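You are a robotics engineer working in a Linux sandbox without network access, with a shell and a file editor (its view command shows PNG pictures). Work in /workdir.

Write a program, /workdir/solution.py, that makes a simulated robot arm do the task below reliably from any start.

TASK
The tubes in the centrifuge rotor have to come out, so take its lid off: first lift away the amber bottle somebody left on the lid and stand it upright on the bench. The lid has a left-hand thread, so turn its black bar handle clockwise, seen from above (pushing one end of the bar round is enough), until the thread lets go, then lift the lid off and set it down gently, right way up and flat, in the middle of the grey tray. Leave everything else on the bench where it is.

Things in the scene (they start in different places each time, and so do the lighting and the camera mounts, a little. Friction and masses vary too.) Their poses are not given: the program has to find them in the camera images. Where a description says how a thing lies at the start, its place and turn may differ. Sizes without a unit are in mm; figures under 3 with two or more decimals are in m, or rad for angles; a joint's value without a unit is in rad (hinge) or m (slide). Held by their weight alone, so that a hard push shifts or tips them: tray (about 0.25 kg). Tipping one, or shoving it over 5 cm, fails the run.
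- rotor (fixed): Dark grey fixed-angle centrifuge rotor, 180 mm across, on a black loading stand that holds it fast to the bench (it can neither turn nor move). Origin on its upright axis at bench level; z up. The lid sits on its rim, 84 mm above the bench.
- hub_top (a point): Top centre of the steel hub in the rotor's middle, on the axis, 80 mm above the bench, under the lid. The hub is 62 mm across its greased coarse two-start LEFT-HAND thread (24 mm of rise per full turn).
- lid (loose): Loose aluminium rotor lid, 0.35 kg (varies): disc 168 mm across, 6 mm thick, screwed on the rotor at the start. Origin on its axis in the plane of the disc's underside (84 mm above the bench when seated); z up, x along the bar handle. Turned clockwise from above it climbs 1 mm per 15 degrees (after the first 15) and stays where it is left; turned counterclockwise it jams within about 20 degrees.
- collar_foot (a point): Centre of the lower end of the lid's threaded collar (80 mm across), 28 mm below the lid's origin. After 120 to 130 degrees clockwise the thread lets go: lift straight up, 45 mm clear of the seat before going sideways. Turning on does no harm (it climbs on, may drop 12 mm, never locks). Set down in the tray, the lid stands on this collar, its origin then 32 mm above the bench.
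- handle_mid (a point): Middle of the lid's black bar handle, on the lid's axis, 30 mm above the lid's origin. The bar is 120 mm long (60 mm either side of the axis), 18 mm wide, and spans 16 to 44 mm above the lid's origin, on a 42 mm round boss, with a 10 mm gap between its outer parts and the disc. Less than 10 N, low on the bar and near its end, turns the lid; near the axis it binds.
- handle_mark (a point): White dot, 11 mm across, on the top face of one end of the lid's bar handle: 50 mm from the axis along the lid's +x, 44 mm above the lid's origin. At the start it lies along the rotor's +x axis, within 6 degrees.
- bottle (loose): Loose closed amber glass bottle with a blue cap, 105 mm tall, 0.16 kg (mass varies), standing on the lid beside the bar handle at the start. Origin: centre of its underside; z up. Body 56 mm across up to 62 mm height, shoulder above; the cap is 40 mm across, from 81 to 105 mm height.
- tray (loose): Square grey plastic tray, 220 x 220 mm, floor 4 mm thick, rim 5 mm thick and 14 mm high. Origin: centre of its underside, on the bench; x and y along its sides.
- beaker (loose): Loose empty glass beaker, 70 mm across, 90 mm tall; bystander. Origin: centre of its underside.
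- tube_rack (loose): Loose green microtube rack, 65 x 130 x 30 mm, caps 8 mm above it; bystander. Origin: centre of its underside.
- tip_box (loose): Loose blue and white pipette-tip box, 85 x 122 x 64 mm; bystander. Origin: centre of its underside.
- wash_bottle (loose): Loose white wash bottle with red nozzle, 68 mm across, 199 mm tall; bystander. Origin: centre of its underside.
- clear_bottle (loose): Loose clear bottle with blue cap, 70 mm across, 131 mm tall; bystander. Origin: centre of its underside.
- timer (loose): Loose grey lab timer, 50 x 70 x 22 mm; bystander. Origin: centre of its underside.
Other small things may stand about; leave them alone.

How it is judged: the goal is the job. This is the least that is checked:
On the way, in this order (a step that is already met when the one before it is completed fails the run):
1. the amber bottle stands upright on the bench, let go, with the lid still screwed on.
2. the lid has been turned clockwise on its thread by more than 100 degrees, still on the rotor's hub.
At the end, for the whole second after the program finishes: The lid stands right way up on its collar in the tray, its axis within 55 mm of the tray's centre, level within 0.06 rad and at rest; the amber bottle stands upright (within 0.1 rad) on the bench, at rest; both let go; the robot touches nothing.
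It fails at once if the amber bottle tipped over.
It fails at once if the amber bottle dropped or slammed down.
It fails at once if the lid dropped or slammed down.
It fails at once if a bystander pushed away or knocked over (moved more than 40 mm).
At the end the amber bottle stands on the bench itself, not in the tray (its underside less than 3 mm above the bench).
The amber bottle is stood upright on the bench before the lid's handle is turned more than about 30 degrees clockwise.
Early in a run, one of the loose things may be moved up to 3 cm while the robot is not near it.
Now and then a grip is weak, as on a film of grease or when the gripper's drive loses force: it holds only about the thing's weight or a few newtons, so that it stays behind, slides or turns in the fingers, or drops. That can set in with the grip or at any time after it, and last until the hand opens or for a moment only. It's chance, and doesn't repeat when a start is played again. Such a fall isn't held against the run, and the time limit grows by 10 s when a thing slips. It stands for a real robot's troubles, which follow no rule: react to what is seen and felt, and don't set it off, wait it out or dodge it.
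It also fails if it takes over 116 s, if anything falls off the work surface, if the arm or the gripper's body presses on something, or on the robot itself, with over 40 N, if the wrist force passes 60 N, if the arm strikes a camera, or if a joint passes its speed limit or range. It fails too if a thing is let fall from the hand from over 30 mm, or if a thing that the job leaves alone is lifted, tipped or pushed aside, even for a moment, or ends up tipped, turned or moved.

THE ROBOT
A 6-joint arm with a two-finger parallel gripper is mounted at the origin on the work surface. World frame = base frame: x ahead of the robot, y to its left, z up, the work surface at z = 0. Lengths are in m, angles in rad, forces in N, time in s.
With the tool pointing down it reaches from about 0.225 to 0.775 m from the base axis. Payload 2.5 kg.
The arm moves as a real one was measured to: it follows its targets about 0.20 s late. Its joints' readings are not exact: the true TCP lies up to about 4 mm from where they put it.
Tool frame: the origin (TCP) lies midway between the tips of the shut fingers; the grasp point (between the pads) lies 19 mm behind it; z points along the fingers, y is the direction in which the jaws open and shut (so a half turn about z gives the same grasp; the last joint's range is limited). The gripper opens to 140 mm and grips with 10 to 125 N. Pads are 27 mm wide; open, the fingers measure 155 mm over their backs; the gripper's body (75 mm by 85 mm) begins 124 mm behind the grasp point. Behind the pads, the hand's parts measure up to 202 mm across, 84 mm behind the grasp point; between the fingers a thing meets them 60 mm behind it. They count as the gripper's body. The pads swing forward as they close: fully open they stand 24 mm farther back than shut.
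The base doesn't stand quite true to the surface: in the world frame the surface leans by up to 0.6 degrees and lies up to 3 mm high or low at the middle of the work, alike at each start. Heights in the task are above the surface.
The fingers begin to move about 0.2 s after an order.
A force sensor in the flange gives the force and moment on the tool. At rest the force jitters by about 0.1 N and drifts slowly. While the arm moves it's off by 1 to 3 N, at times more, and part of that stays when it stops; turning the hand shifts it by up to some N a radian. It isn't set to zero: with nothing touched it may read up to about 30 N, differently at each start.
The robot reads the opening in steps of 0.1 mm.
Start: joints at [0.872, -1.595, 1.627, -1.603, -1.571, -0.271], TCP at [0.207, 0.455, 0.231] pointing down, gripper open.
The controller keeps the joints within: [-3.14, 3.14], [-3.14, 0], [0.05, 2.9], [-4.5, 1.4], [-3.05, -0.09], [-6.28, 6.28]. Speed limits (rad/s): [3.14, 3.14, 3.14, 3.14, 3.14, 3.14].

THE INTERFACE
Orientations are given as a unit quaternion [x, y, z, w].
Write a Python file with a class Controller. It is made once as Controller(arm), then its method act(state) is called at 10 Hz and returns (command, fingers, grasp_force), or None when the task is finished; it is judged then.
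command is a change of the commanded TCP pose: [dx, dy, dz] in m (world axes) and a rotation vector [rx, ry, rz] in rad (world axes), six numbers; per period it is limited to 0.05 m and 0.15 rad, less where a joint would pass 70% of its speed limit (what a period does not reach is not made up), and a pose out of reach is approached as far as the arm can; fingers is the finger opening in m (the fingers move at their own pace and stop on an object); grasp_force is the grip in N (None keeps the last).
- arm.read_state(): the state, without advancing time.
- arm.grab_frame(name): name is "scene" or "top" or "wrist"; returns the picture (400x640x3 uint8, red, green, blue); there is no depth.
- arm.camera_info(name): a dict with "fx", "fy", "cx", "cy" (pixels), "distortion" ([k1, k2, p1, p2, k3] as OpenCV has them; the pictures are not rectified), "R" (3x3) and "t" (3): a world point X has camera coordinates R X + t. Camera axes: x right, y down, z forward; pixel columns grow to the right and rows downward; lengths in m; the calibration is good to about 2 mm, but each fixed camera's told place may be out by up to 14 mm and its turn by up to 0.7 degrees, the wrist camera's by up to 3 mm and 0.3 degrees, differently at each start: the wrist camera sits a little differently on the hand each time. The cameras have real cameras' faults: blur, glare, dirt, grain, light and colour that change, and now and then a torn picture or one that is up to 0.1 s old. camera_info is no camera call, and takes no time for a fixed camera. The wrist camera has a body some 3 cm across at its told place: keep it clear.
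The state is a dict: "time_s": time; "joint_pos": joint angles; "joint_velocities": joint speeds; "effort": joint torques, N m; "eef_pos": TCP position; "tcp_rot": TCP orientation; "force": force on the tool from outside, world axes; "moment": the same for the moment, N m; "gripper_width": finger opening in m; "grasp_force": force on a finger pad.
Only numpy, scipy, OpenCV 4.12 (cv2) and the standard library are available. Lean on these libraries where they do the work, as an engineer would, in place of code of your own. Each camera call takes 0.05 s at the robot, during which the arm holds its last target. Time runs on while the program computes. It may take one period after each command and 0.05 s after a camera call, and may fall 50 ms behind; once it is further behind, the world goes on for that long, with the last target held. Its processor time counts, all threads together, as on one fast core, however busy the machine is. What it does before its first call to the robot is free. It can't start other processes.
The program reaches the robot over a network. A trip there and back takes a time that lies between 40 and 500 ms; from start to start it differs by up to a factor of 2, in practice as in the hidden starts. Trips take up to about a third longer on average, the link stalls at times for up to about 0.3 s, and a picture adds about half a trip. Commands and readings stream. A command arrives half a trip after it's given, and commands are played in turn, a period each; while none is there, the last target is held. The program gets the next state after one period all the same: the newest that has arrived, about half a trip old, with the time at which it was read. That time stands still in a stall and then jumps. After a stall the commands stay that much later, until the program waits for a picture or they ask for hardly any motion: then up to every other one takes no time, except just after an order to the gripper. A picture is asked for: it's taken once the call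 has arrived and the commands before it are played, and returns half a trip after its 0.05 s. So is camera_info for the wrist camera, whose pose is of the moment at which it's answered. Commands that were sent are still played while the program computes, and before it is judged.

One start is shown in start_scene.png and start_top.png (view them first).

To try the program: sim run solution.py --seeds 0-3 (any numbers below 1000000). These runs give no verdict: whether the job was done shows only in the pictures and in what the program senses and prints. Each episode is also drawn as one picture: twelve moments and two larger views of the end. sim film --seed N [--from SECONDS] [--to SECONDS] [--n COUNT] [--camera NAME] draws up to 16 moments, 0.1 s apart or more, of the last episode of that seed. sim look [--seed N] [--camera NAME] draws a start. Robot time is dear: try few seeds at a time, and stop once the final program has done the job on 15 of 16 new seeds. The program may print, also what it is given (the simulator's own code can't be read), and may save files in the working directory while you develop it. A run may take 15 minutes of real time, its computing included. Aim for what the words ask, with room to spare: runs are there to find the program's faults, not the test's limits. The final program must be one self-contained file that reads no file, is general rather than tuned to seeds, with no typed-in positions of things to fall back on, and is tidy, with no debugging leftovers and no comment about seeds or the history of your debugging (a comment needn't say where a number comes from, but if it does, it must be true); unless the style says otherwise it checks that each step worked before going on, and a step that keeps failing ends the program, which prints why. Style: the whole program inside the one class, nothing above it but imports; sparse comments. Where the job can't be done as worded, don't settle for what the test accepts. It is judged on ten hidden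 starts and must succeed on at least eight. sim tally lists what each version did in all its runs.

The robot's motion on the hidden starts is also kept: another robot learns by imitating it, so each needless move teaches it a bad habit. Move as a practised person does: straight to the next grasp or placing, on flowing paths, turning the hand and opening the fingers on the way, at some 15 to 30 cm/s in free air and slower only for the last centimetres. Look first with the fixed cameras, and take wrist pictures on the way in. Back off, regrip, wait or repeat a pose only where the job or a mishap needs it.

View /workdir/start_scene.png

View /workdir/start_top.png

```bash
cd /workdir; ls -la; sim --help; sim run --help; sim look --help; sim film --help; nproc; python3 -V
```

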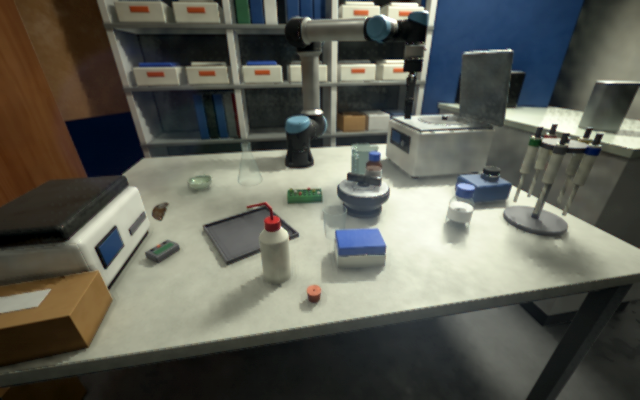

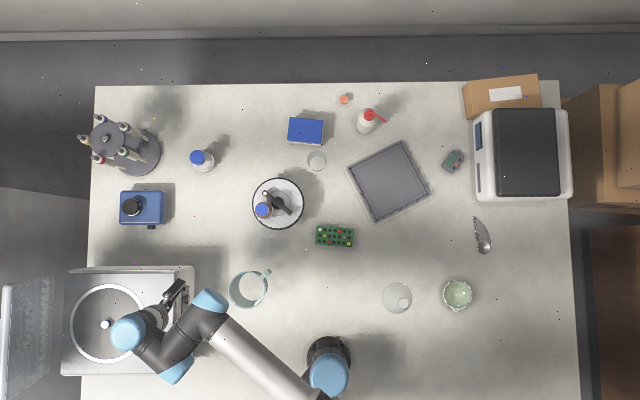

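```text
total 628
drwxr-xr-x  3 agent agent   4096 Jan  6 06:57 .
drwxr-xr-x 23 root  root    4096 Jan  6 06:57 ..
drwxr-xr-x  2 agent agent   4096 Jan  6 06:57 pics
-rw-r--r--  1 agent agent 301732 Jan  1  1970 start_scene.png
-rw-r--r--  1 agent agent 326332 Jan  1  1970 start_top.png
usage: sim [-h] {run,look,film,tally} ...

positional arguments:
  {run,look,film,tally}

options:
  -h, --help            show this help message and exit
usage: sim run [-h] [--seeds SEEDS] [--film] program

positional arguments:
  program

options:
  -h, --help     show this help message and exit
  --seeds SEEDS
  --film
usage: sim look [-h] [--seed SEED] [--camera CAMERA]

options:
  -h, --help       show this help message and exit
  --seed SEED
  --camera CAMERA
usage: sim film [-h] [--seed SEED] [--from START] [--to STOP] [--n N]
                [--camera CAMERA]

options:
  -h, --help       show this help message and exit
  --seed SEED
  --from START
  --to STOP
  --n N
  --camera CAMERA
4
Python 3.13.15
```

```bash
cd /workdir; ls pics; for s in 1 2; do sim look --seed $s; done; sim look --seed 1 --camera wrist; ls -la pics; sim tally; python3 -c "import cv2,scipy,numpy;print(cv2.__version__,scipy.__version__,numpy.__version__)"; pip list 2>/dev/null
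```

```text
picture: /workdir/pics/look_1.png
picture: /workdir/pics/look_2.png
picture: /workdir/pics/look_3.png
total 908
drwxr-xr-x 2 agent agent   4096 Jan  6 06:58 .
drwxr-xr-x 3 agent agent   4096 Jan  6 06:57 ..
-rw-r--r-- 1 agent agent 303403 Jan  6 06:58 look_1.png
-rw-r--r-- 1 agent agent 289293 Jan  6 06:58 look_2.png
-rw-r--r-- 1 agent agent 320850 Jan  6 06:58 look_3.png
no runs yet
4.12.0 1.16.1 2.3.5
```

View /workdir/pics/look_1.png

View /workdir/pics/look_3.png

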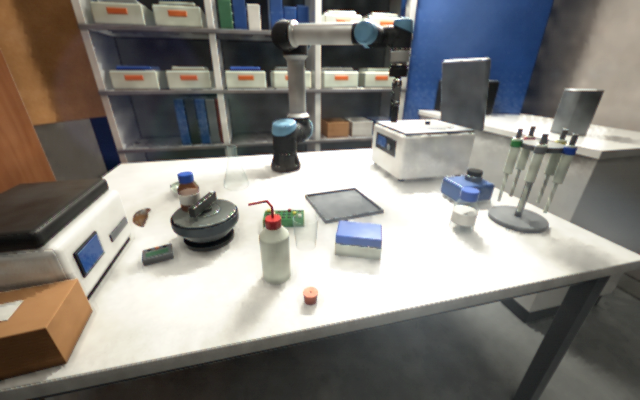

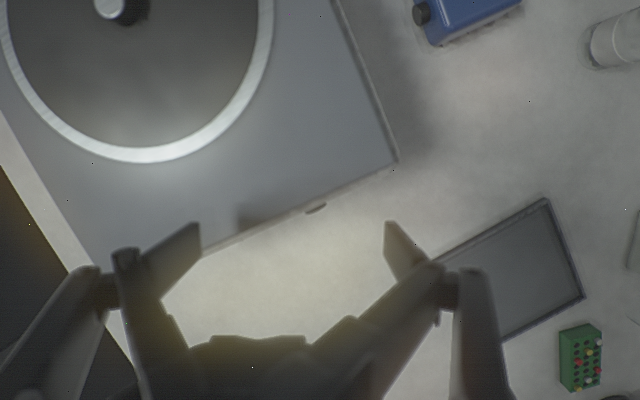

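```bash
cd /workdir; mkdir -p dev/d; cat > dev/probe.py <<'E'
import numpy as np, cv2, pickle, time, os, glob
class Controller:
    def __init__(self, arm):
        self.arm=arm
    def act(self, s):
        d={'state':s}
        for n in ('top','scene','wrist'):
            d[n]=self.arm.grab_frame(n); d[n+'_info']=self.arm.camera_info(n)
            print(n,self.arm.read_state()['time_s'])
        d['top2']=self.arm.grab_frame('top')
        k=len(glob.glob('/workdir/dev/d/p*.pkl'))
        fn='/workdir/dev/d/p%d_%d.pkl'%(time.time()*1000, os.getpid())
        pickle.dump(d,open(fn,'wb'))
        print(fn)
        if k==0:
            print(s)
            for n in ('top','scene','wrist'): print(n,d[n+'_info'])
        return None
E
time sim run dev/probe.py --seeds 0-1; ls dev/d
```

```text
seed 0: ran (3.04 s)
  peaks (forces smoothed over 0.04 s; joint_speed as a share of its limit): {'wrist_N': 0.04, 'joint_speed': 0.0}
  printed:
    top 0.2667
    scene 0.6583
    wrist 1.275
    /workdir/dev/d/p1799218728033_1081.pkl
seed 1: ran (3.58 s)
  peaks (forces smoothed over 0.04 s; joint_speed as a share of its limit): {'wrist_N': 0.04, 'joint_speed': 0.0}
  printed:
    top 0.3333
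    scene 0.8417
    wrist 1.6583
    /workdir/dev/d/p1799218727708_1082.pkl
    {'time_s': 0.0, 'joint_pos': array([ 0.871704, -1.5945  ,  1.6272  , -1.6035  , -1.5708  , -0.271296]), 'joint_velocities': array([-0.00058824,  0.00033407, -0.00310142, -0.00017795,  0.00300865,
            0.00233139]), 'effort': array([ 1.26495237e-01, -2.28990352e+01, -2.37105340e+01, -2.64571809e+00,
            1.50979849e-02,  4.58122779e-03]), 'eef_pos': array([0.20743088, 0.45495152, 0.23119886]), 'tcp_rot': array([8.41090580e-01, 5.40894293e-01, 2.29757376e-06, 1.21135159e-06]), 'force': array([ 0.90247693, -7.15058234, -3.06249226]), 'moment': array([-0.06892806,  0.03283807, -0.08792111]), 'grasp_force': 0.0, 'gripper_width': 0.140026}
    top {'fx': 489.59, 'fy': 489.59, 'cx': 316.41, 'cy': 177.19, 'distortion': array([0., 0., 0., 0., 0.]), 'R': array([[-0.01974501, -0.99973945, -0.0114525 ],
           [-0.99248257,  0.02098292, -0.12057392],
           [ 0.12078282,  0.00898567, -0.99263829]]), 't': array([0.0483262 , 0.60842659, 1.68904883])}
    scene {'fx': 273.29629629629625, 'fy': 273.29629629629625, 'cx': 319.5, 'cy': 199.5, 'distortion': array([-0.0058,  0.0002,  0.    ,  0.    ,  0.    ]), 'R': array([[ 0.23756004,  0.97125549,  0.01509935],
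           [ 0.41838164, -0.08827892, -0.90397104],
           [-0.87665388,  0.22106469, -0.42732701]]), 't': array([-0.17123914, -0.17599816,  1.398098  ])}
    wrist {'fx': 278.11111111111114, 'fy': 282.05555555555554, 'cx': 319.5, 'cy': 199.5, 'distortion': array([-0.0428, -0.001 ,  0.    ,  0.    ,  0.    ]), 'R': array([[ 9.09524224e-01, -4.15650820e-01,  2.85657402e-04],
           [-4.05472164e-01, -8.87099781e-01,  2.20559070e-01],
           [-9.14221516e-02, -2.00719643e-01, -9.75373577e-01]]), 't': array([-0.0182443 ,  0.45834073,  0.57264445])}
2 run
p1799218727708_1082.pkl
p1799218728033_1081.pkl

real	0m9.233s
user	0m0.034s
sys	0m0.005s
```

```bash
cd /workdir; mv dev/d/p1799218728033_1081.pkl dev/d/s0.pkl; mv dev/d/p1799218727708_1082.pkl dev/d/s1.pkl
cat > dev/probe.py <<'E'
import numpy as np, cv2, pickle, time, os, glob
class Controller:
    def __init__(self, arm):
        self.arm=arm
    def act(self, s):
        d={'state':s}
        for n in ('top','scene'):
            d[n]=self.arm.grab_frame(n); d[n+'_info']=self.arm.camera_info(n)
        fn='/workdir/dev/d/p%d_%d.pkl'%(time.time()*1000, os.getpid())
        pickle.dump(d,open(fn,'wb'))
        print(fn, self.arm.read_state()['time_s'])
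        return None
E
sim run dev/probe.py --seeds 2-23 > dev/log.txt; python3 - <<'E'
import re,os
t=open('/workdir/dev/log.txt').read()
for m in re.finditer(r'seed (\d+):.*?(/workdir/dev/d/p\S+) (\S+)',t,re.S):
    os.rename(m[2],'/workdir/dev/d/s%s.pkl'%m[1]); print(m[1],m[3])
import pickle,cv2,numpy as np
for k in range(0,24,6):
    ims=[pickle.load(open('/workdir/dev/d/s%d.pkl'%i,'rb'))['top'][60:380,120:540] for i in range(k,k+6)]
    ims=[cv2.resize(i,None,fx=1.5,fy=1.5,interpolation=cv2.INTER_CUBIC) for i in ims]
    cv2.imwrite('/workdir/dev/m%d.png'%(k//6),np.vstack([np.hstack(ims[:3]),np.hstack(ims[3:])])[...,::-1])
E
ls pics
```

View /workdir/dev/m0.png

View /workdir/dev/m1.png

View /workdir/dev/m2.png

View /workdir/dev/m3.png

```text
2 0.6583
3 0.4833
4 0.6083
5 0.7667
6 0.7583
7 0.6
8 0.6167
9 0.55
10 0.8083
11 0.5
12 0.6417
13 0.5083
14 0.8
15 0.8833
16 0.6
17 0.55
18 0.8417
19 0.6667
20 0.7333
21 0.6833
22 0.725
23 0.4833
look_1.png
look_2.png
look_3.png
```

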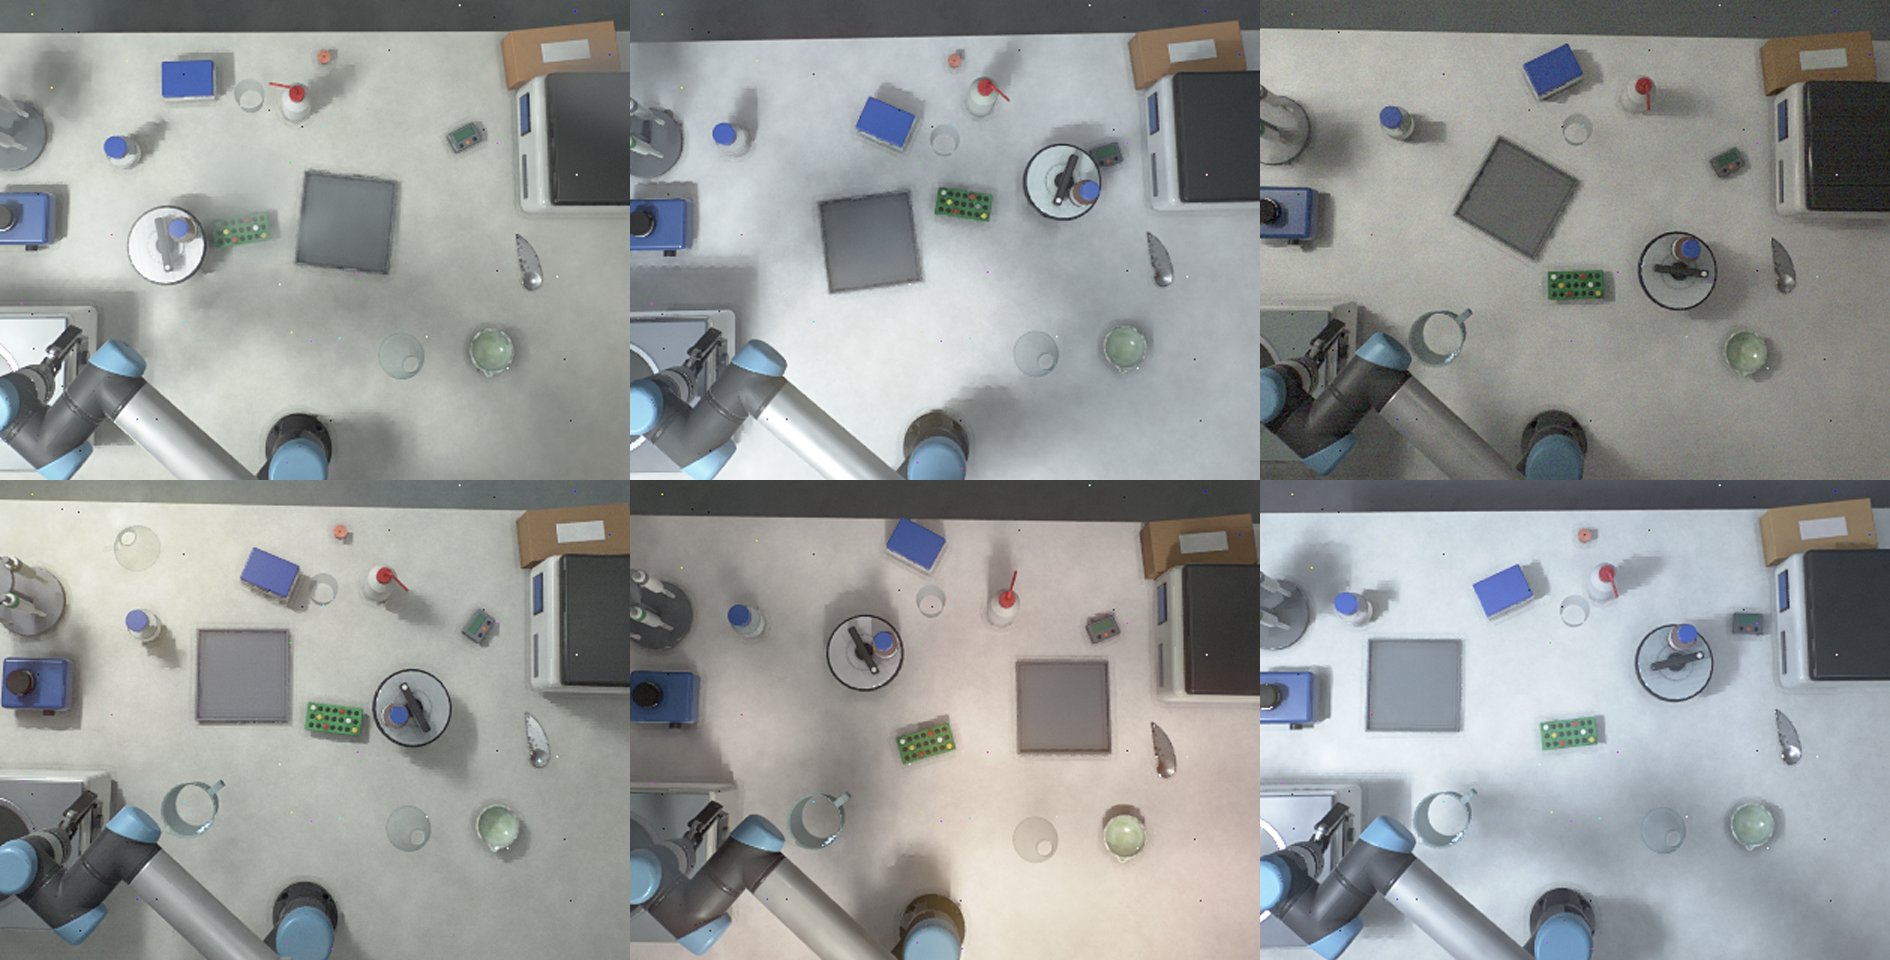

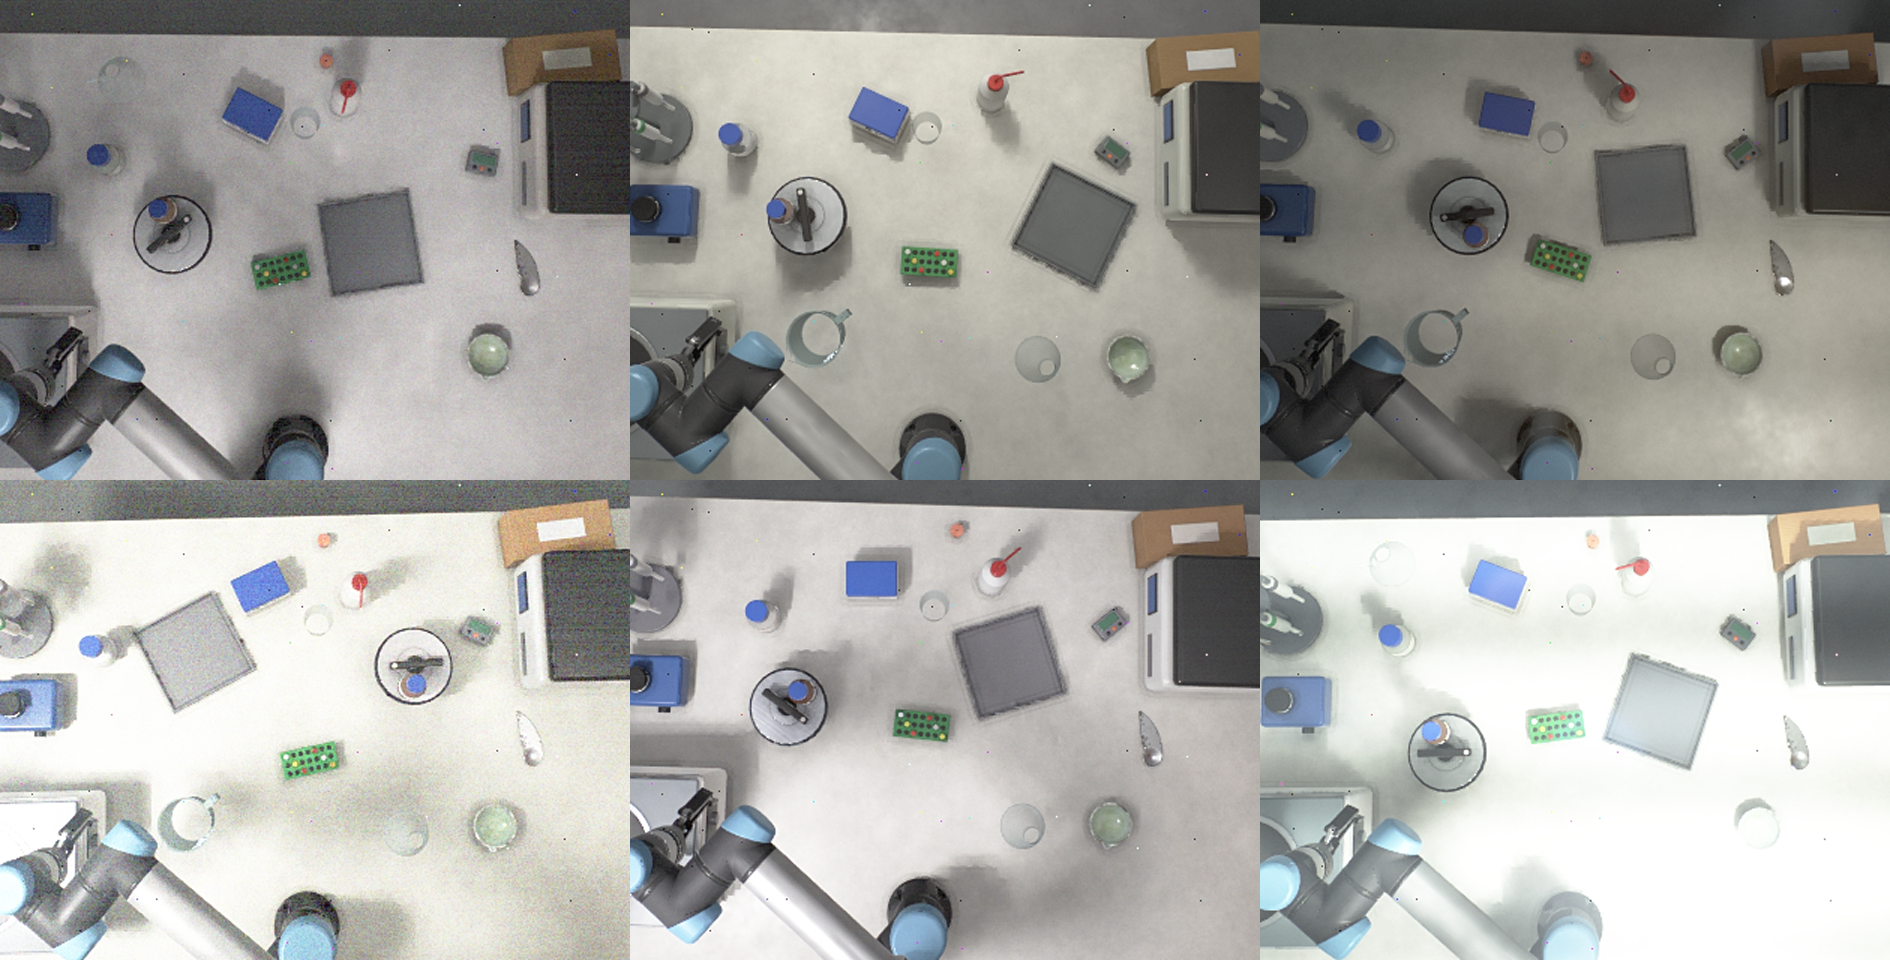

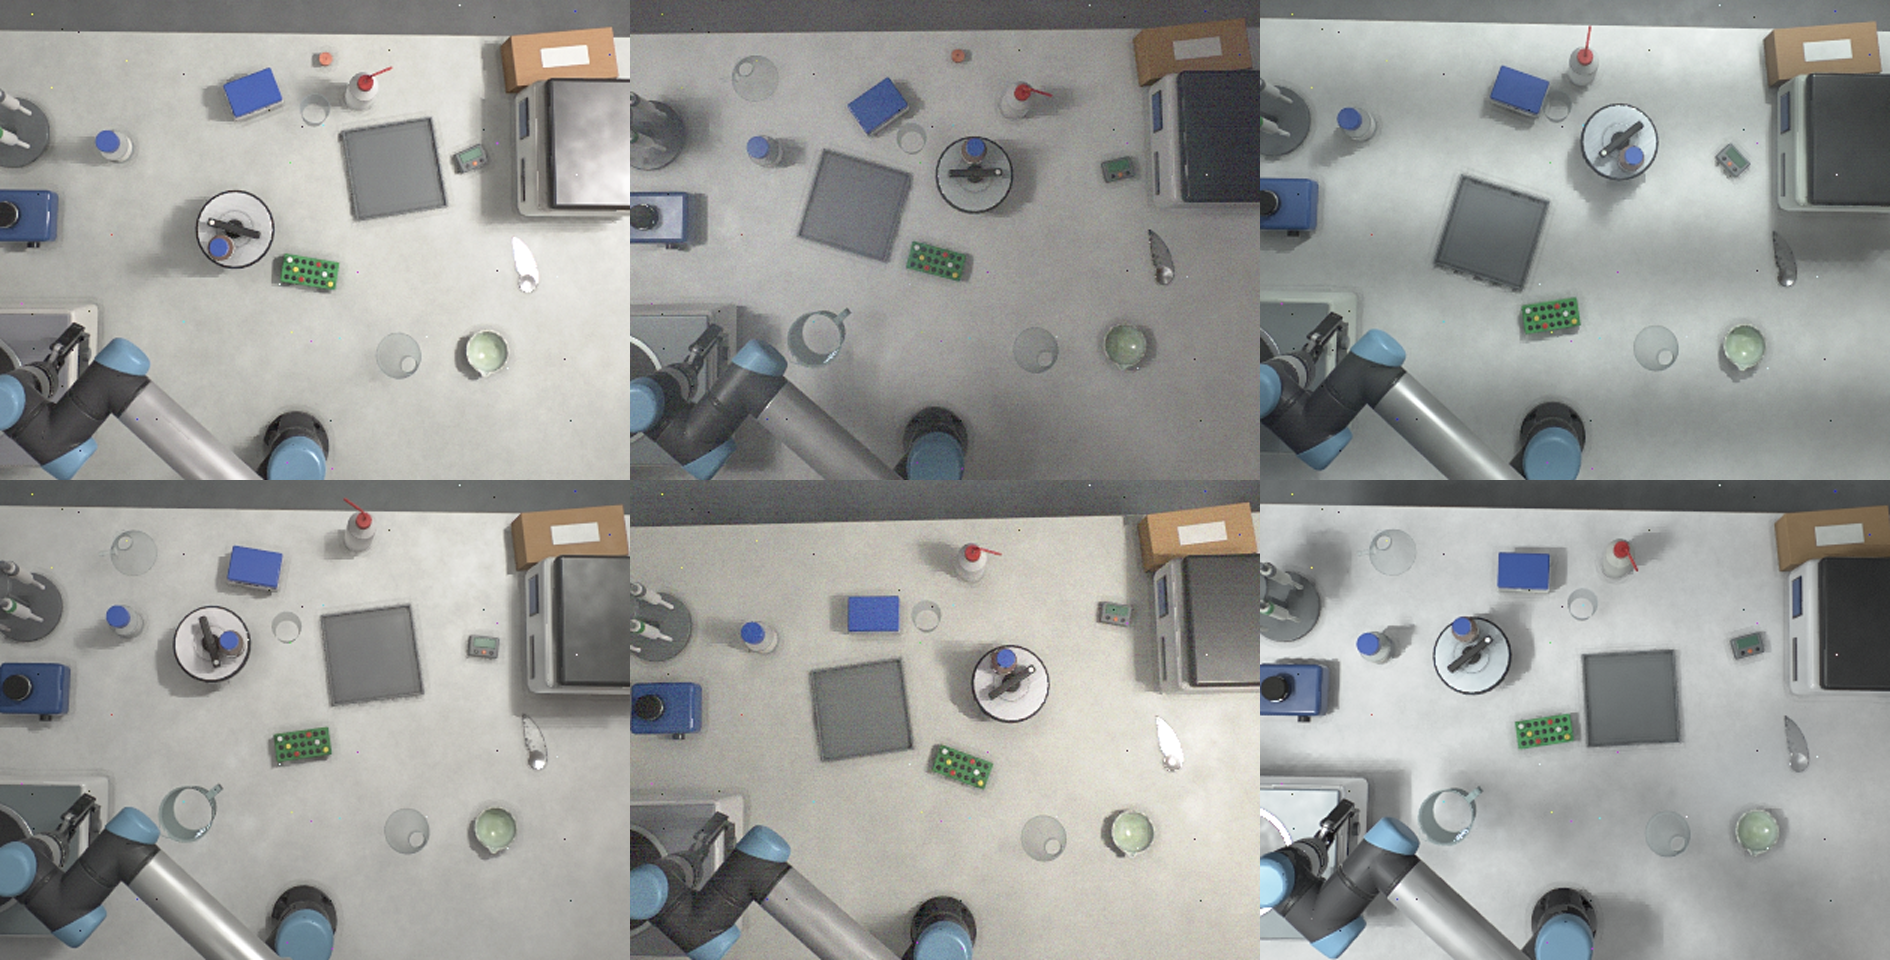

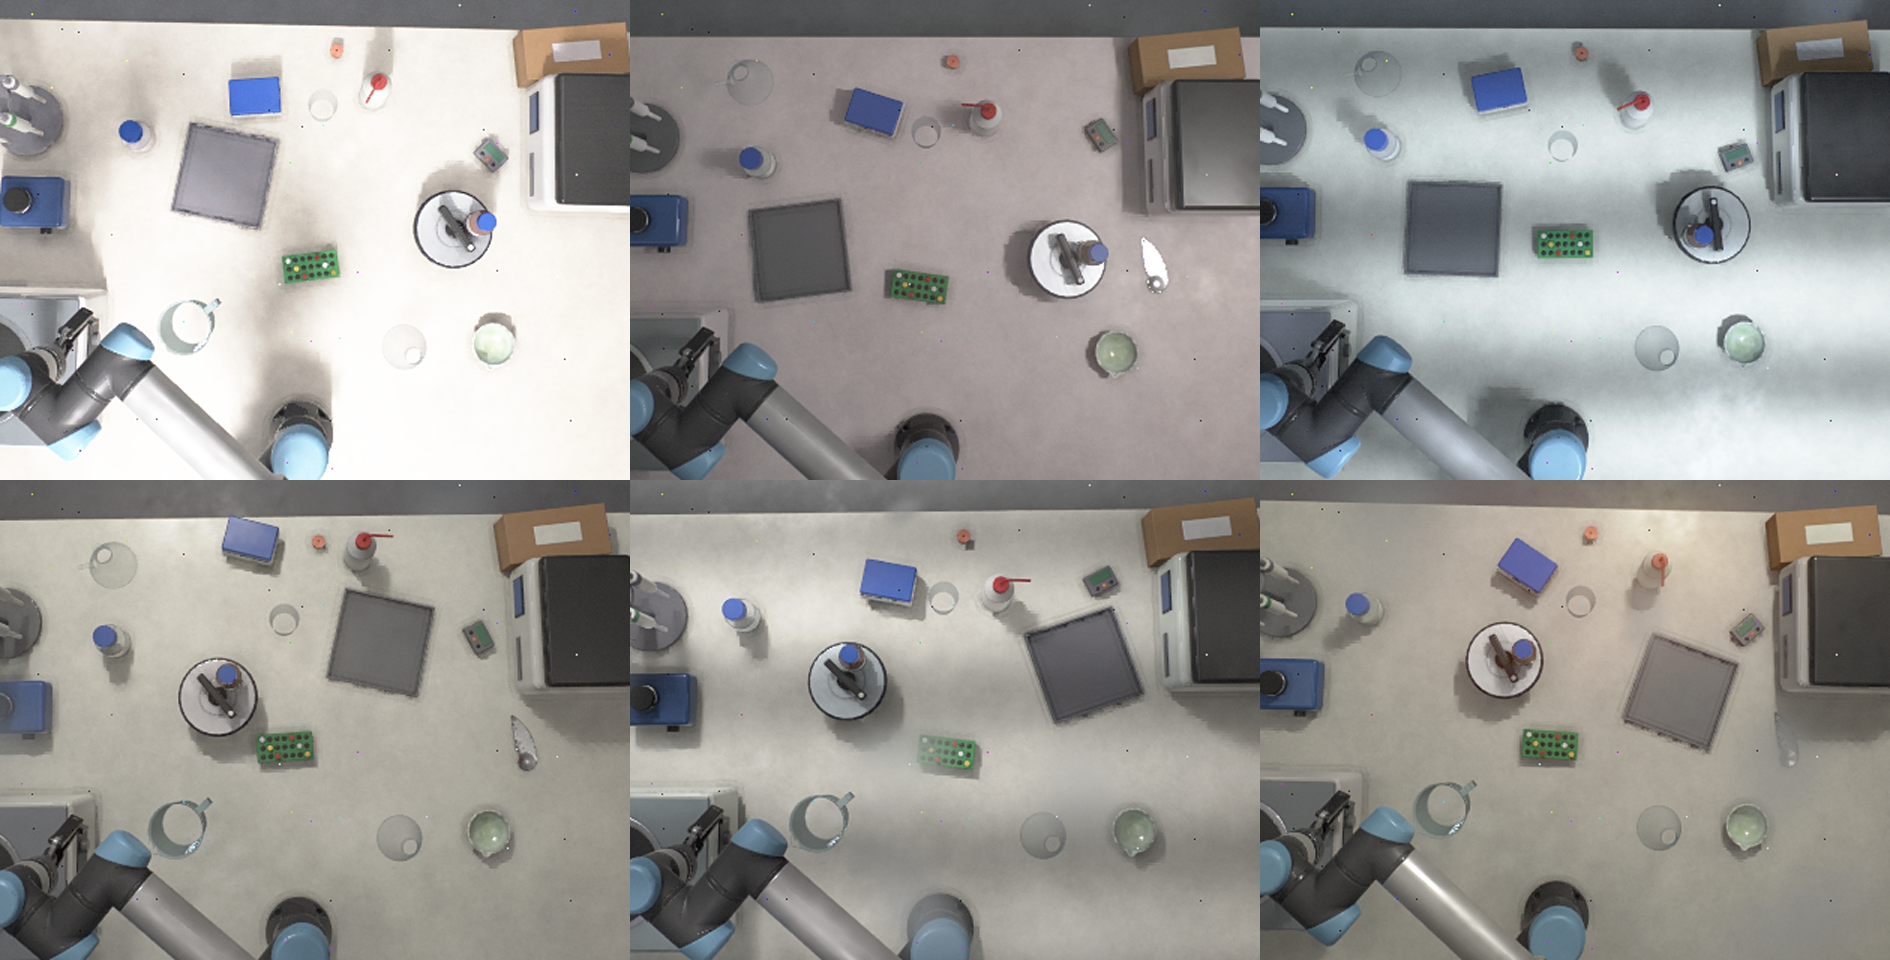

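```bash
cd /workdir; python3 - <<'E'
import pickle,cv2,numpy as np
ims=[pickle.load(open('/workdir/dev/d/s%d.pkl'%i,'rb'))['scene'][0:330,100:560] for i in (0,2,3,9,11,18)]
ims=[cv2.resize(i,None,fx=1.4,fy=1.4,interpolation=cv2.INTER_CUBIC) for i in ims]
cv2.imwrite('/workdir/dev/m0.png',np.vstack([np.hstack(ims[:3]),np.hstack(ims[3:])])[...,::-1])
from scipy.spatial.transform import Rotation as Ro
for i in range(0,5):
    d=pickle.load(open('/workdir/dev/d/s%d.pkl'%i,'rb'))
    for n in ('top','scene','wrist'):
        if n+'_info' in d:
            c=d[n+'_info']; C=-c['R'].T@c['t']; print(i,n,C.round(4))
            if n=='wrist':
                R=Ro.from_quat(d['state']['tcp_rot']).as_matrix()
                print('in tool',R.T@(C-d['state']['eef_pos']),'\n',(R.T@c['R'].T).round(4), R.round(3))
# ortho views
def ortho(img,c,z,x0,x1,y0,y1,res):
    X,Y=np.meshgrid(np.arange(x1,x0,-res),np.arange(y1,y0,-res),indexing='ij')
    P=np.stack([X,Y,0*X+z],-1)@c['R'].T+c['t']
    u=P[...,0]/P[...,2]*c['fx']+c['cx'];v=P[...,1]/P[...,2]*c['fy']+c['cy']
    return cv2.remap(img,u.astype('f4'),v.astype('f4'),cv2.INTER_CUBIC)
d=pickle.load(open('/workdir/dev/d/s3.pkl','rb'))
o=ortho(d['top'],d['top_info'],0,-0.2,1.0,-0.9,0.9,0.001)
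for x in np.arange(-0.2,1,0.1):
    cv2.line(o,(0,int((1-x)*1000)),(1800,int((1-x)*1000)),(255,0,0),1); cv2.putText(o,'%.1f'%x,(0,int((1-x)*1000)),0,.6,(255,255,0))
for y in np.arange(-0.9,.9,0.1):
    cv2.line(o,(int((.9-y)*1000),0),(int((.9-y)*1000),1200),(255,0,0),1); cv2.putText(o,'%.1f'%y,(int((.9-y)*1000),20),0,.6,(255,255,0))
cv2.imwrite('dev/m1.png',o[...,::-1])
E
```

View /workdir/dev/m0.png

View /workdir/dev/m1.png

```text
0 top [0.4283 0.0068 1.7359]
0 scene [ 1.3335 -0.1393  0.487 ]
0 wrist [0.2548 0.514  0.4575]
in tool [ 0.07333223  0.018609   -0.22625662] 
 [[-9.000e-04 -9.754e-01 -2.206e-01]
 [ 1.000e+00 -9.000e-04  1.000e-04]
 [-3.000e-04 -2.206e-01  9.754e-01]] [[ 0.415  0.91   0.   ]
 [ 0.91  -0.415  0.   ]
 [ 0.     0.    -1.   ]]
1 top [0.4008 0.0204 1.7505]
1 scene [ 1.34   -0.1583  0.4409]
1 wrist [0.2548 0.514  0.4575]
in tool [ 0.07333169  0.01861542 -0.22625714] 
 [[-9.000e-04 -9.754e-01 -2.206e-01]
 [ 1.000e+00 -9.000e-04  1.000e-04]
 [-3.000e-04 -2.206e-01  9.754e-01]] [[ 0.415  0.91   0.   ]
 [ 0.91  -0.415  0.   ]
 [ 0.     0.    -1.   ]]
2 top [0.4192 0.0335 1.7649]
2 scene [ 1.3503 -0.1266  0.4649]
3 top [0.4313 0.0172 1.7641]
3 scene [ 1.3522 -0.1403  0.4667]
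4 top [0.4035 0.0061 1.7504]
4 scene [ 1.3489 -0.1176  0.4733]
```

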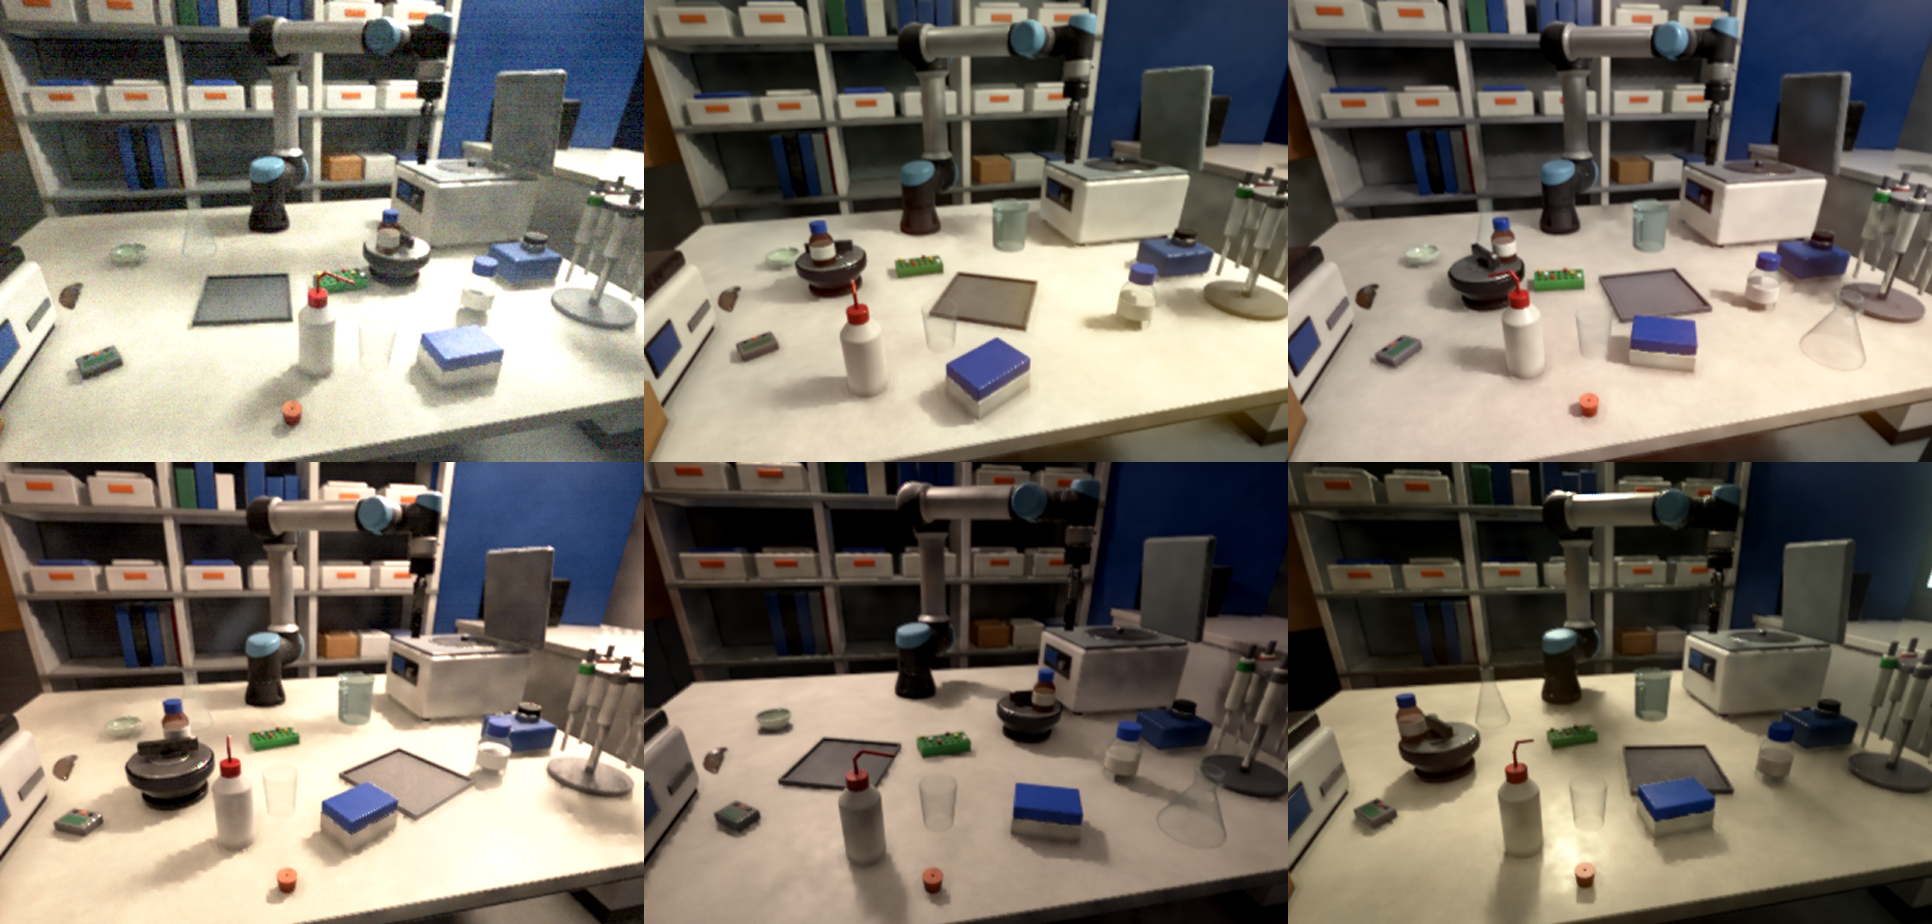

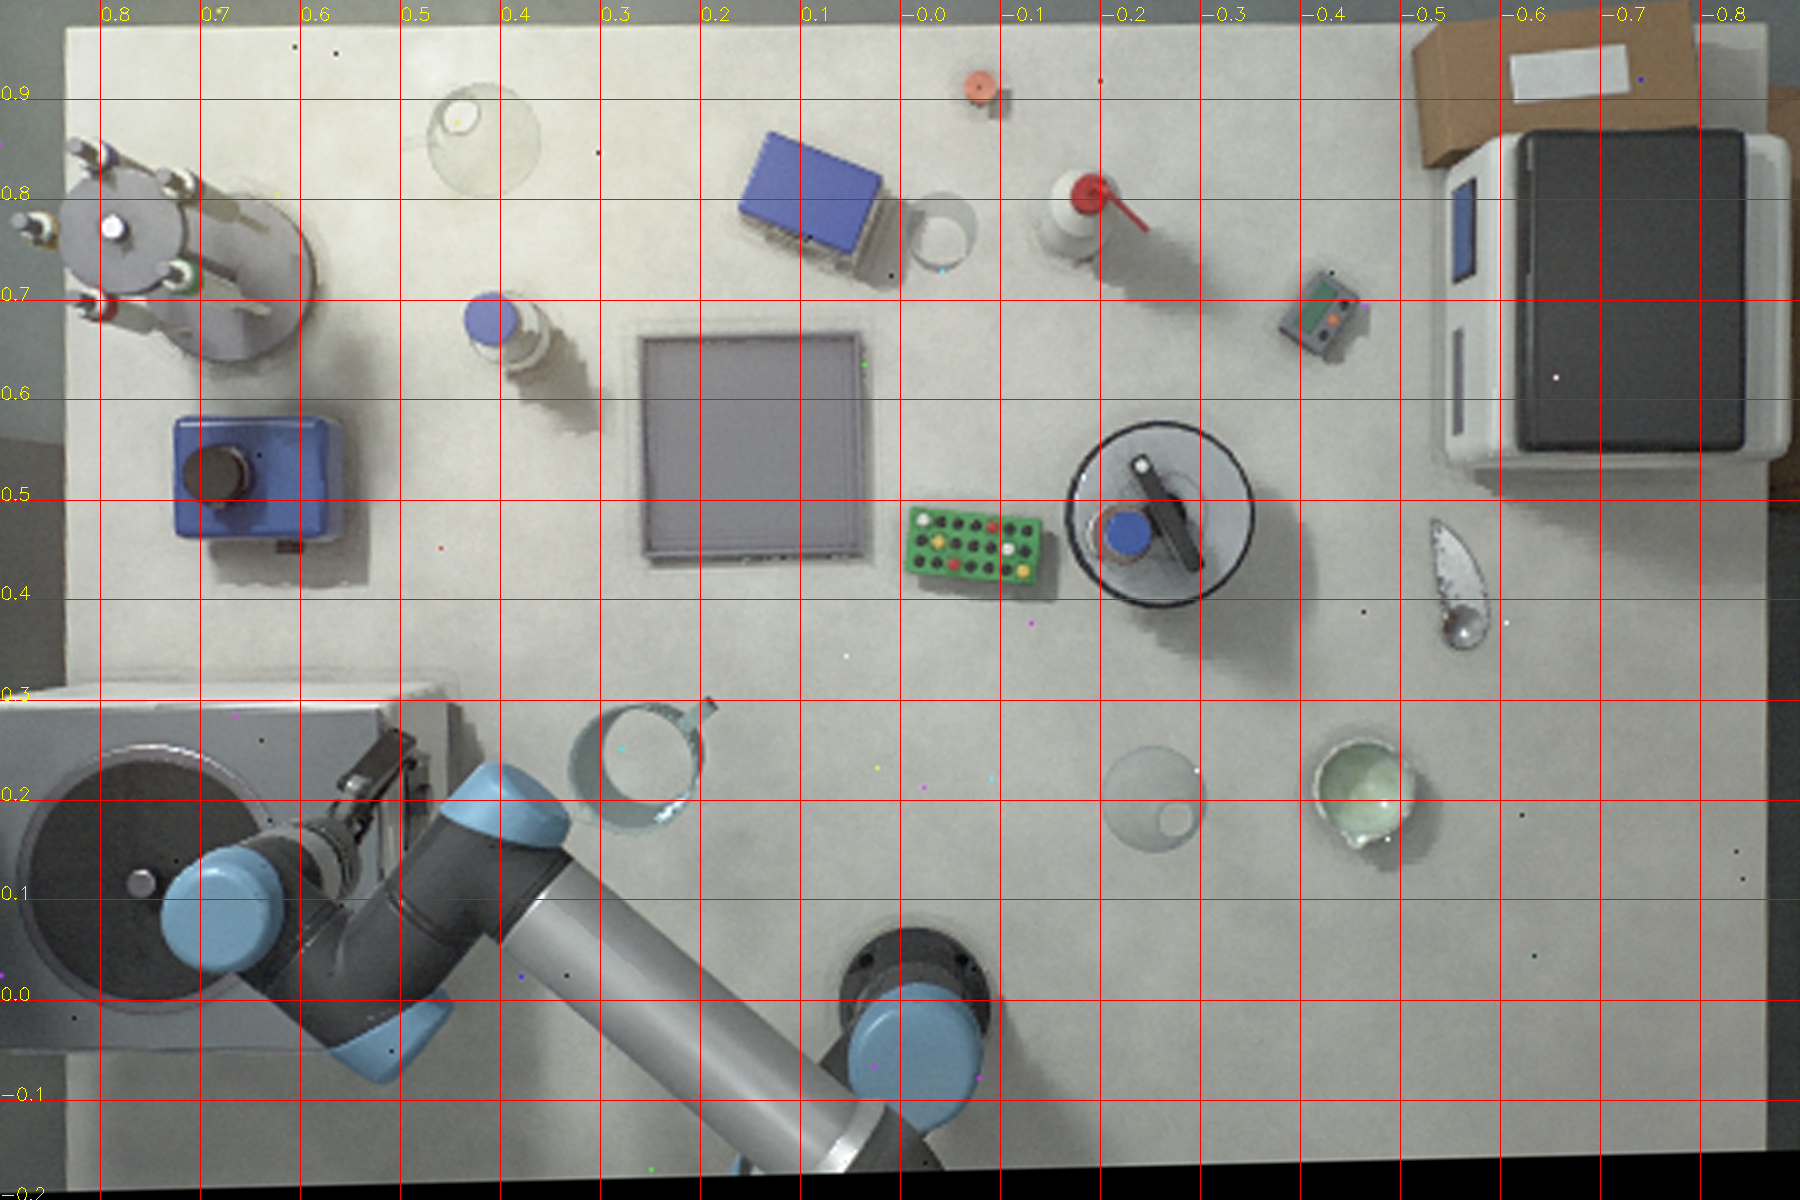

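```bash
cd /workdir; cat > dev/top.py <<'E'
import numpy as np, cv2, pickle, time
def project(c,P):
    q=P@c['R'].T+c['t']
    x,y=q[...,0]/q[...,2],q[...,1]/q[...,2]
    r2=x*x+y*y; k=c['distortion']; g=1+k[0]*r2+k[1]*r2*r2
    return np.stack([x*g*c['fx']+c['cx'],y*g*c['fy']+c['cy']],-1).astype('f4')
def plan(img,c,mid,half,z,res):
    ax=[m+np.arange(-round(h/res),round(h/res)+1)*res for m,h in zip(mid,np.broadcast_to(half,2))]
    X,Y=np.meshgrid(*ax,indexing='ij')
    uv=project(c,np.stack([X,Y,0*X+z],-1))
    return cv2.remap(img,uv,None,cv2.INTER_LINEAR,borderMode=cv2.BORDER_REPLICATE),np.stack([X,Y],-1)
def lg(img): return np.log(img.astype('f4').mean(-1)+10)
def radii(r,res):
    n=int(r/res)+1; a=np.arange(-n,n+1)*res; return np.hypot(*np.meshgrid(a,a))
def rotor(img,c):
    res=.003
    v,xy=plan(lg(img),c,(.5,0),(.35,.55),.086,res)
    bh=cv2.morphologyEx(v,cv2.MORPH_BLACKHAT,cv2.getStructuringElement(cv2.MORPH_ELLIPSE,(7,7)))
    bh=np.minimum(bh,.35)
    r=radii(.11,res)
    k=(abs(r-.087)<.003).astype('f4'); k/=k.sum()
    k2=((abs(r-.074)<.003)|(abs(r-.1)<.003)).astype('f4'); k2/=k2.sum()
    s=cv2.filter2D(bh,-1,k-k2)
    i=np.unravel_index(s.argmax(),s.shape)
    s2=s.copy(); s2[np.linalg.norm(xy-xy[i],axis=-1)<.05]=0
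    return xy[i],s[i],s2.max()
def cap(img,c,mid):
    res=.002
    f=img.astype('f4'); b=(f[...,2]-f[...,:2].mean(-1))/(f.sum(-1)+30)
    v,xy=plan(b,c,mid,.12,.195,res)
    r=radii(.03,res)
    k=(r<.018).astype('f4');k/=k.sum(); k2=((r>.022)&(r<.03)).astype('f4');k2/=k2.sum()
    s=cv2.filter2D(v,-1,k-k2); s[np.linalg.norm(xy-mid,axis=-1)>.085]=0
    i=np.unravel_index(s.argmax(),s.shape)
    return xy[i],s[i]
def bar(img,c,mid):
    a=np.radians(np.arange(0,180,1.))[:,None,None]; u=np.r_[-.056:-.024:8j,.024:.056:8j][None,:,None]; w=np.array([-.017,-.004,0,.004,.017])[None,None]
    P=np.stack([mid[0]+u*np.cos(a)-w*np.sin(a),mid[1]+u*np.sin(a)+w*np.cos(a),.125+0*(a+u+w)],-1)
    v=cv2.remap(lg(img),project(c,P).reshape(180,-1,2),None,cv2.INTER_LINEAR).reshape(180,16,5)
    s=(v[...,[0,4]].mean(-1)-v[...,1:4].mean(-1)).mean(-1)
    return a.ravel()[s.argmax()],s.max()
def tray(img,c,mid=(.5,0),half=(.35,.55)):
    res=.004
    v,xy=plan(lg(img),c,mid,half,.01,res)
    v=cv2.GaussianBlur(v,(0,0),.8)
    gx,gy=cv2.Sobel(v,-1,0,1)/8,cv2.Sobel(v,-1,1,0)/8
    best=(-1,)
    H,W=v.shape
    out=[]
    for a in np.radians(np.arange(0,90,3)):
        tot=[]
        for k in range(4):
            n=np.array([np.cos(a+k*np.pi/2),np.sin(a+k*np.pi/2)]); t=np.array([-n[1],n[0]])
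            g=np.clip(gx*n[0]+gy*n[1]-abs(gx*t[0]+gy*t[1]),0,.06)/.06
            g=np.pad(g.astype('f4'),45)
            acc=0
            for s in np.linspace(-.095,.095,12):
                o=np.round((n*.11+t*s)/res).astype(int)+45
                acc=acc+g[o[0]:o[0]+H,o[1]:o[1]+W]
            tot.append(acc/12)
        s=np.mean(tot,0)
        i=np.unravel_index(s.argmax(),s.shape); out.append((s[i],xy[i],a))
    out.sort(key=lambda o:-o[0])
    sec=[o[0] for o in out if np.linalg.norm(o[1]-out[0][1])>.06]
    return out[0],sec[:1]
if __name__=='__main__':
    ims=[]
    for i in range(24):
        d=pickle.load(open('/workdir/dev/d/s%d.pkl'%i,'rb')); img=cv2.medianBlur(d['top'],3) if 0 else d['top']; c=d['top_info']
        t0=time.time();r=rotor(img,c); k=cap(img,c,r[0]); b=bar(img,c,r[0]); t1=time.time(); t=tray(img,c)
        e=k[0]-r[0]
        print(i,r[0].round(3),'%.2f %.2f'%r[1:],'cap %.3f %.0f %.2f'%(np.linalg.norm(e),np.degrees(np.arctan2(e[1],e[0])-b[0])%180,k[1]),'bar %.0f %.2f'%(np.degrees(b[0]),b[1]),'tray',t[0][1].round(3),'%.2f %.0f'%(t[0][0],np.degrees(t[0][2])),np.round(t[1],2),'%.3f %.3f'%(t1-t0,time.time()-t1))
E
python3 dev/top.py
```

```text
0 [0.467 0.297] 0.21 0.06 cap 0.054 110 0.14 bar 16 0.18 tray [ 0.516 -0.112] 0.99 84 [0.3] 0.053 0.066
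1 [ 0.584 -0.276] 0.29 0.05 cap 0.050 76 0.20 bar 154 0.59 tray [0.46  0.168] 1.00 6 [0.36] 0.035 0.076
2 [ 0.413 -0.27 ] 0.30 0.06 cap 0.049 88 0.23 bar 80 0.53 tray [0.58 0.1 ] 0.97 60 [0.33] 0.035 0.066
3 [ 0.482 -0.246] 0.32 0.05 cap 0.049 79 0.22 bar 32 0.46 tray [0.552 0.144] 0.91 0 [0.36] 0.035 0.067
4 [0.617 0.165] 0.30 0.04 cap 0.049 71 0.22 bar 31 0.60 tray [ 0.496 -0.3  ] 1.00 0 [0.34] 0.033 0.070
5 [ 0.581 -0.261] 0.29 0.07 cap 0.053 69 0.21 bar 100 0.42 tray [0.548 0.34 ] 1.00 0 [0.31] 0.040 0.068
6 [0.482 0.273] 0.30 0.06 cap 0.052 67 0.25 bar 129 0.52 tray [ 0.472 -0.18 ] 1.00 9 [0.31] 0.040 0.064
7 [0.515 0.294] 0.27 0.06 cap 0.046 69 0.23 bar 14 0.59 tray [ 0.52 -0.32] 1.00 63 [0.38] 0.037 0.066
8 [0.521 0.189] 0.31 0.06 cap 0.054 107 0.22 bar 100 0.60 tray [ 0.584 -0.22 ] 0.98 6 [0.36] 0.034 0.068
9 [ 0.599 -0.255] 0.32 0.07 cap 0.052 67 0.20 bar 97 0.53 tray [0.66  0.256] 0.92 27 [0.33] 0.037 0.075
10 [0.467 0.318] 0.31 0.09 cap 0.050 73 0.23 bar 57 0.59 tray [ 0.584 -0.192] 1.00 18 [0.36] 0.038 0.071
11 [0.38  0.276] 0.30 0.09 cap 0.051 109 0.16 bar 89 0.28 tray [ 0.476 -0.224] 0.96 69 [0.29] 0.039 0.076
12 [0.494 0.156] 0.30 0.06 cap 0.048 74 0.24 bar 76 0.66 tray [ 0.644 -0.212] 0.94 9 [0.32] 0.039 0.066
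13 [ 0.626 -0.087] 0.30 0.05 cap 0.048 96 0.20 bar 89 0.45 tray [0.564 0.196] 0.95 75 [0.33] 0.037 0.060
14 [ 0.674 -0.129] 0.28 0.04 cap 0.048 70 0.16 bar 134 0.51 tray [0.456 0.16 ] 0.98 75 [0.31] 0.038 0.068
15 [0.626 0.231] 0.31 0.04 cap 0.053 60 0.22 bar 21 0.47 tray [ 0.612 -0.144] 1.00 9 [0.37] 0.033 0.071
16 [ 0.548 -0.18 ] 0.29 0.06 cap 0.051 85 0.22 bar 121 0.47 tray [0.5   0.172] 0.99 6 [0.33] 0.035 0.061
17 [0.587 0.234] 0.30 0.08 cap 0.053 57 0.21 bar 134 0.44 tray [ 0.5   -0.136] 1.00 3 [0.33] 0.036 0.068
18 [ 0.485 -0.321] 0.27 0.06 cap 0.051 61 0.26 bar 40 0.44 tray [0.6   0.204] 1.00 78 [0.33] 0.036 0.064
19 [ 0.446 -0.303] 0.22 0.06 cap 0.046 85 0.11 bar 20 0.36 tray [0.46  0.316] 1.00 6 [0.34] 0.032 0.062
20 [ 0.485 -0.375] 0.31 0.06 cap 0.050 109 0.23 bar 10 0.54 tray [0.476 0.224] 1.00 0 [0.41] 0.032 0.064
21 [0.548 0.189] 0.30 0.05 cap 0.050 107 0.19 bar 36 0.49 tray [ 0.676 -0.192] 1.00 75 [0.39] 0.034 0.072
22 [0.554 0.201] 0.32 0.06 cap 0.049 115 0.23 bar 44 0.56 tray [ 0.588 -0.348] 0.98 18 [0.35] 0.038 0.066
23 [0.587 0.123] 0.30 0.05 cap 0.048 74 0.21 bar 31 0.52 tray [ 0.52  -0.292] 0.92 69 [0.36] 0.038 0.061
```

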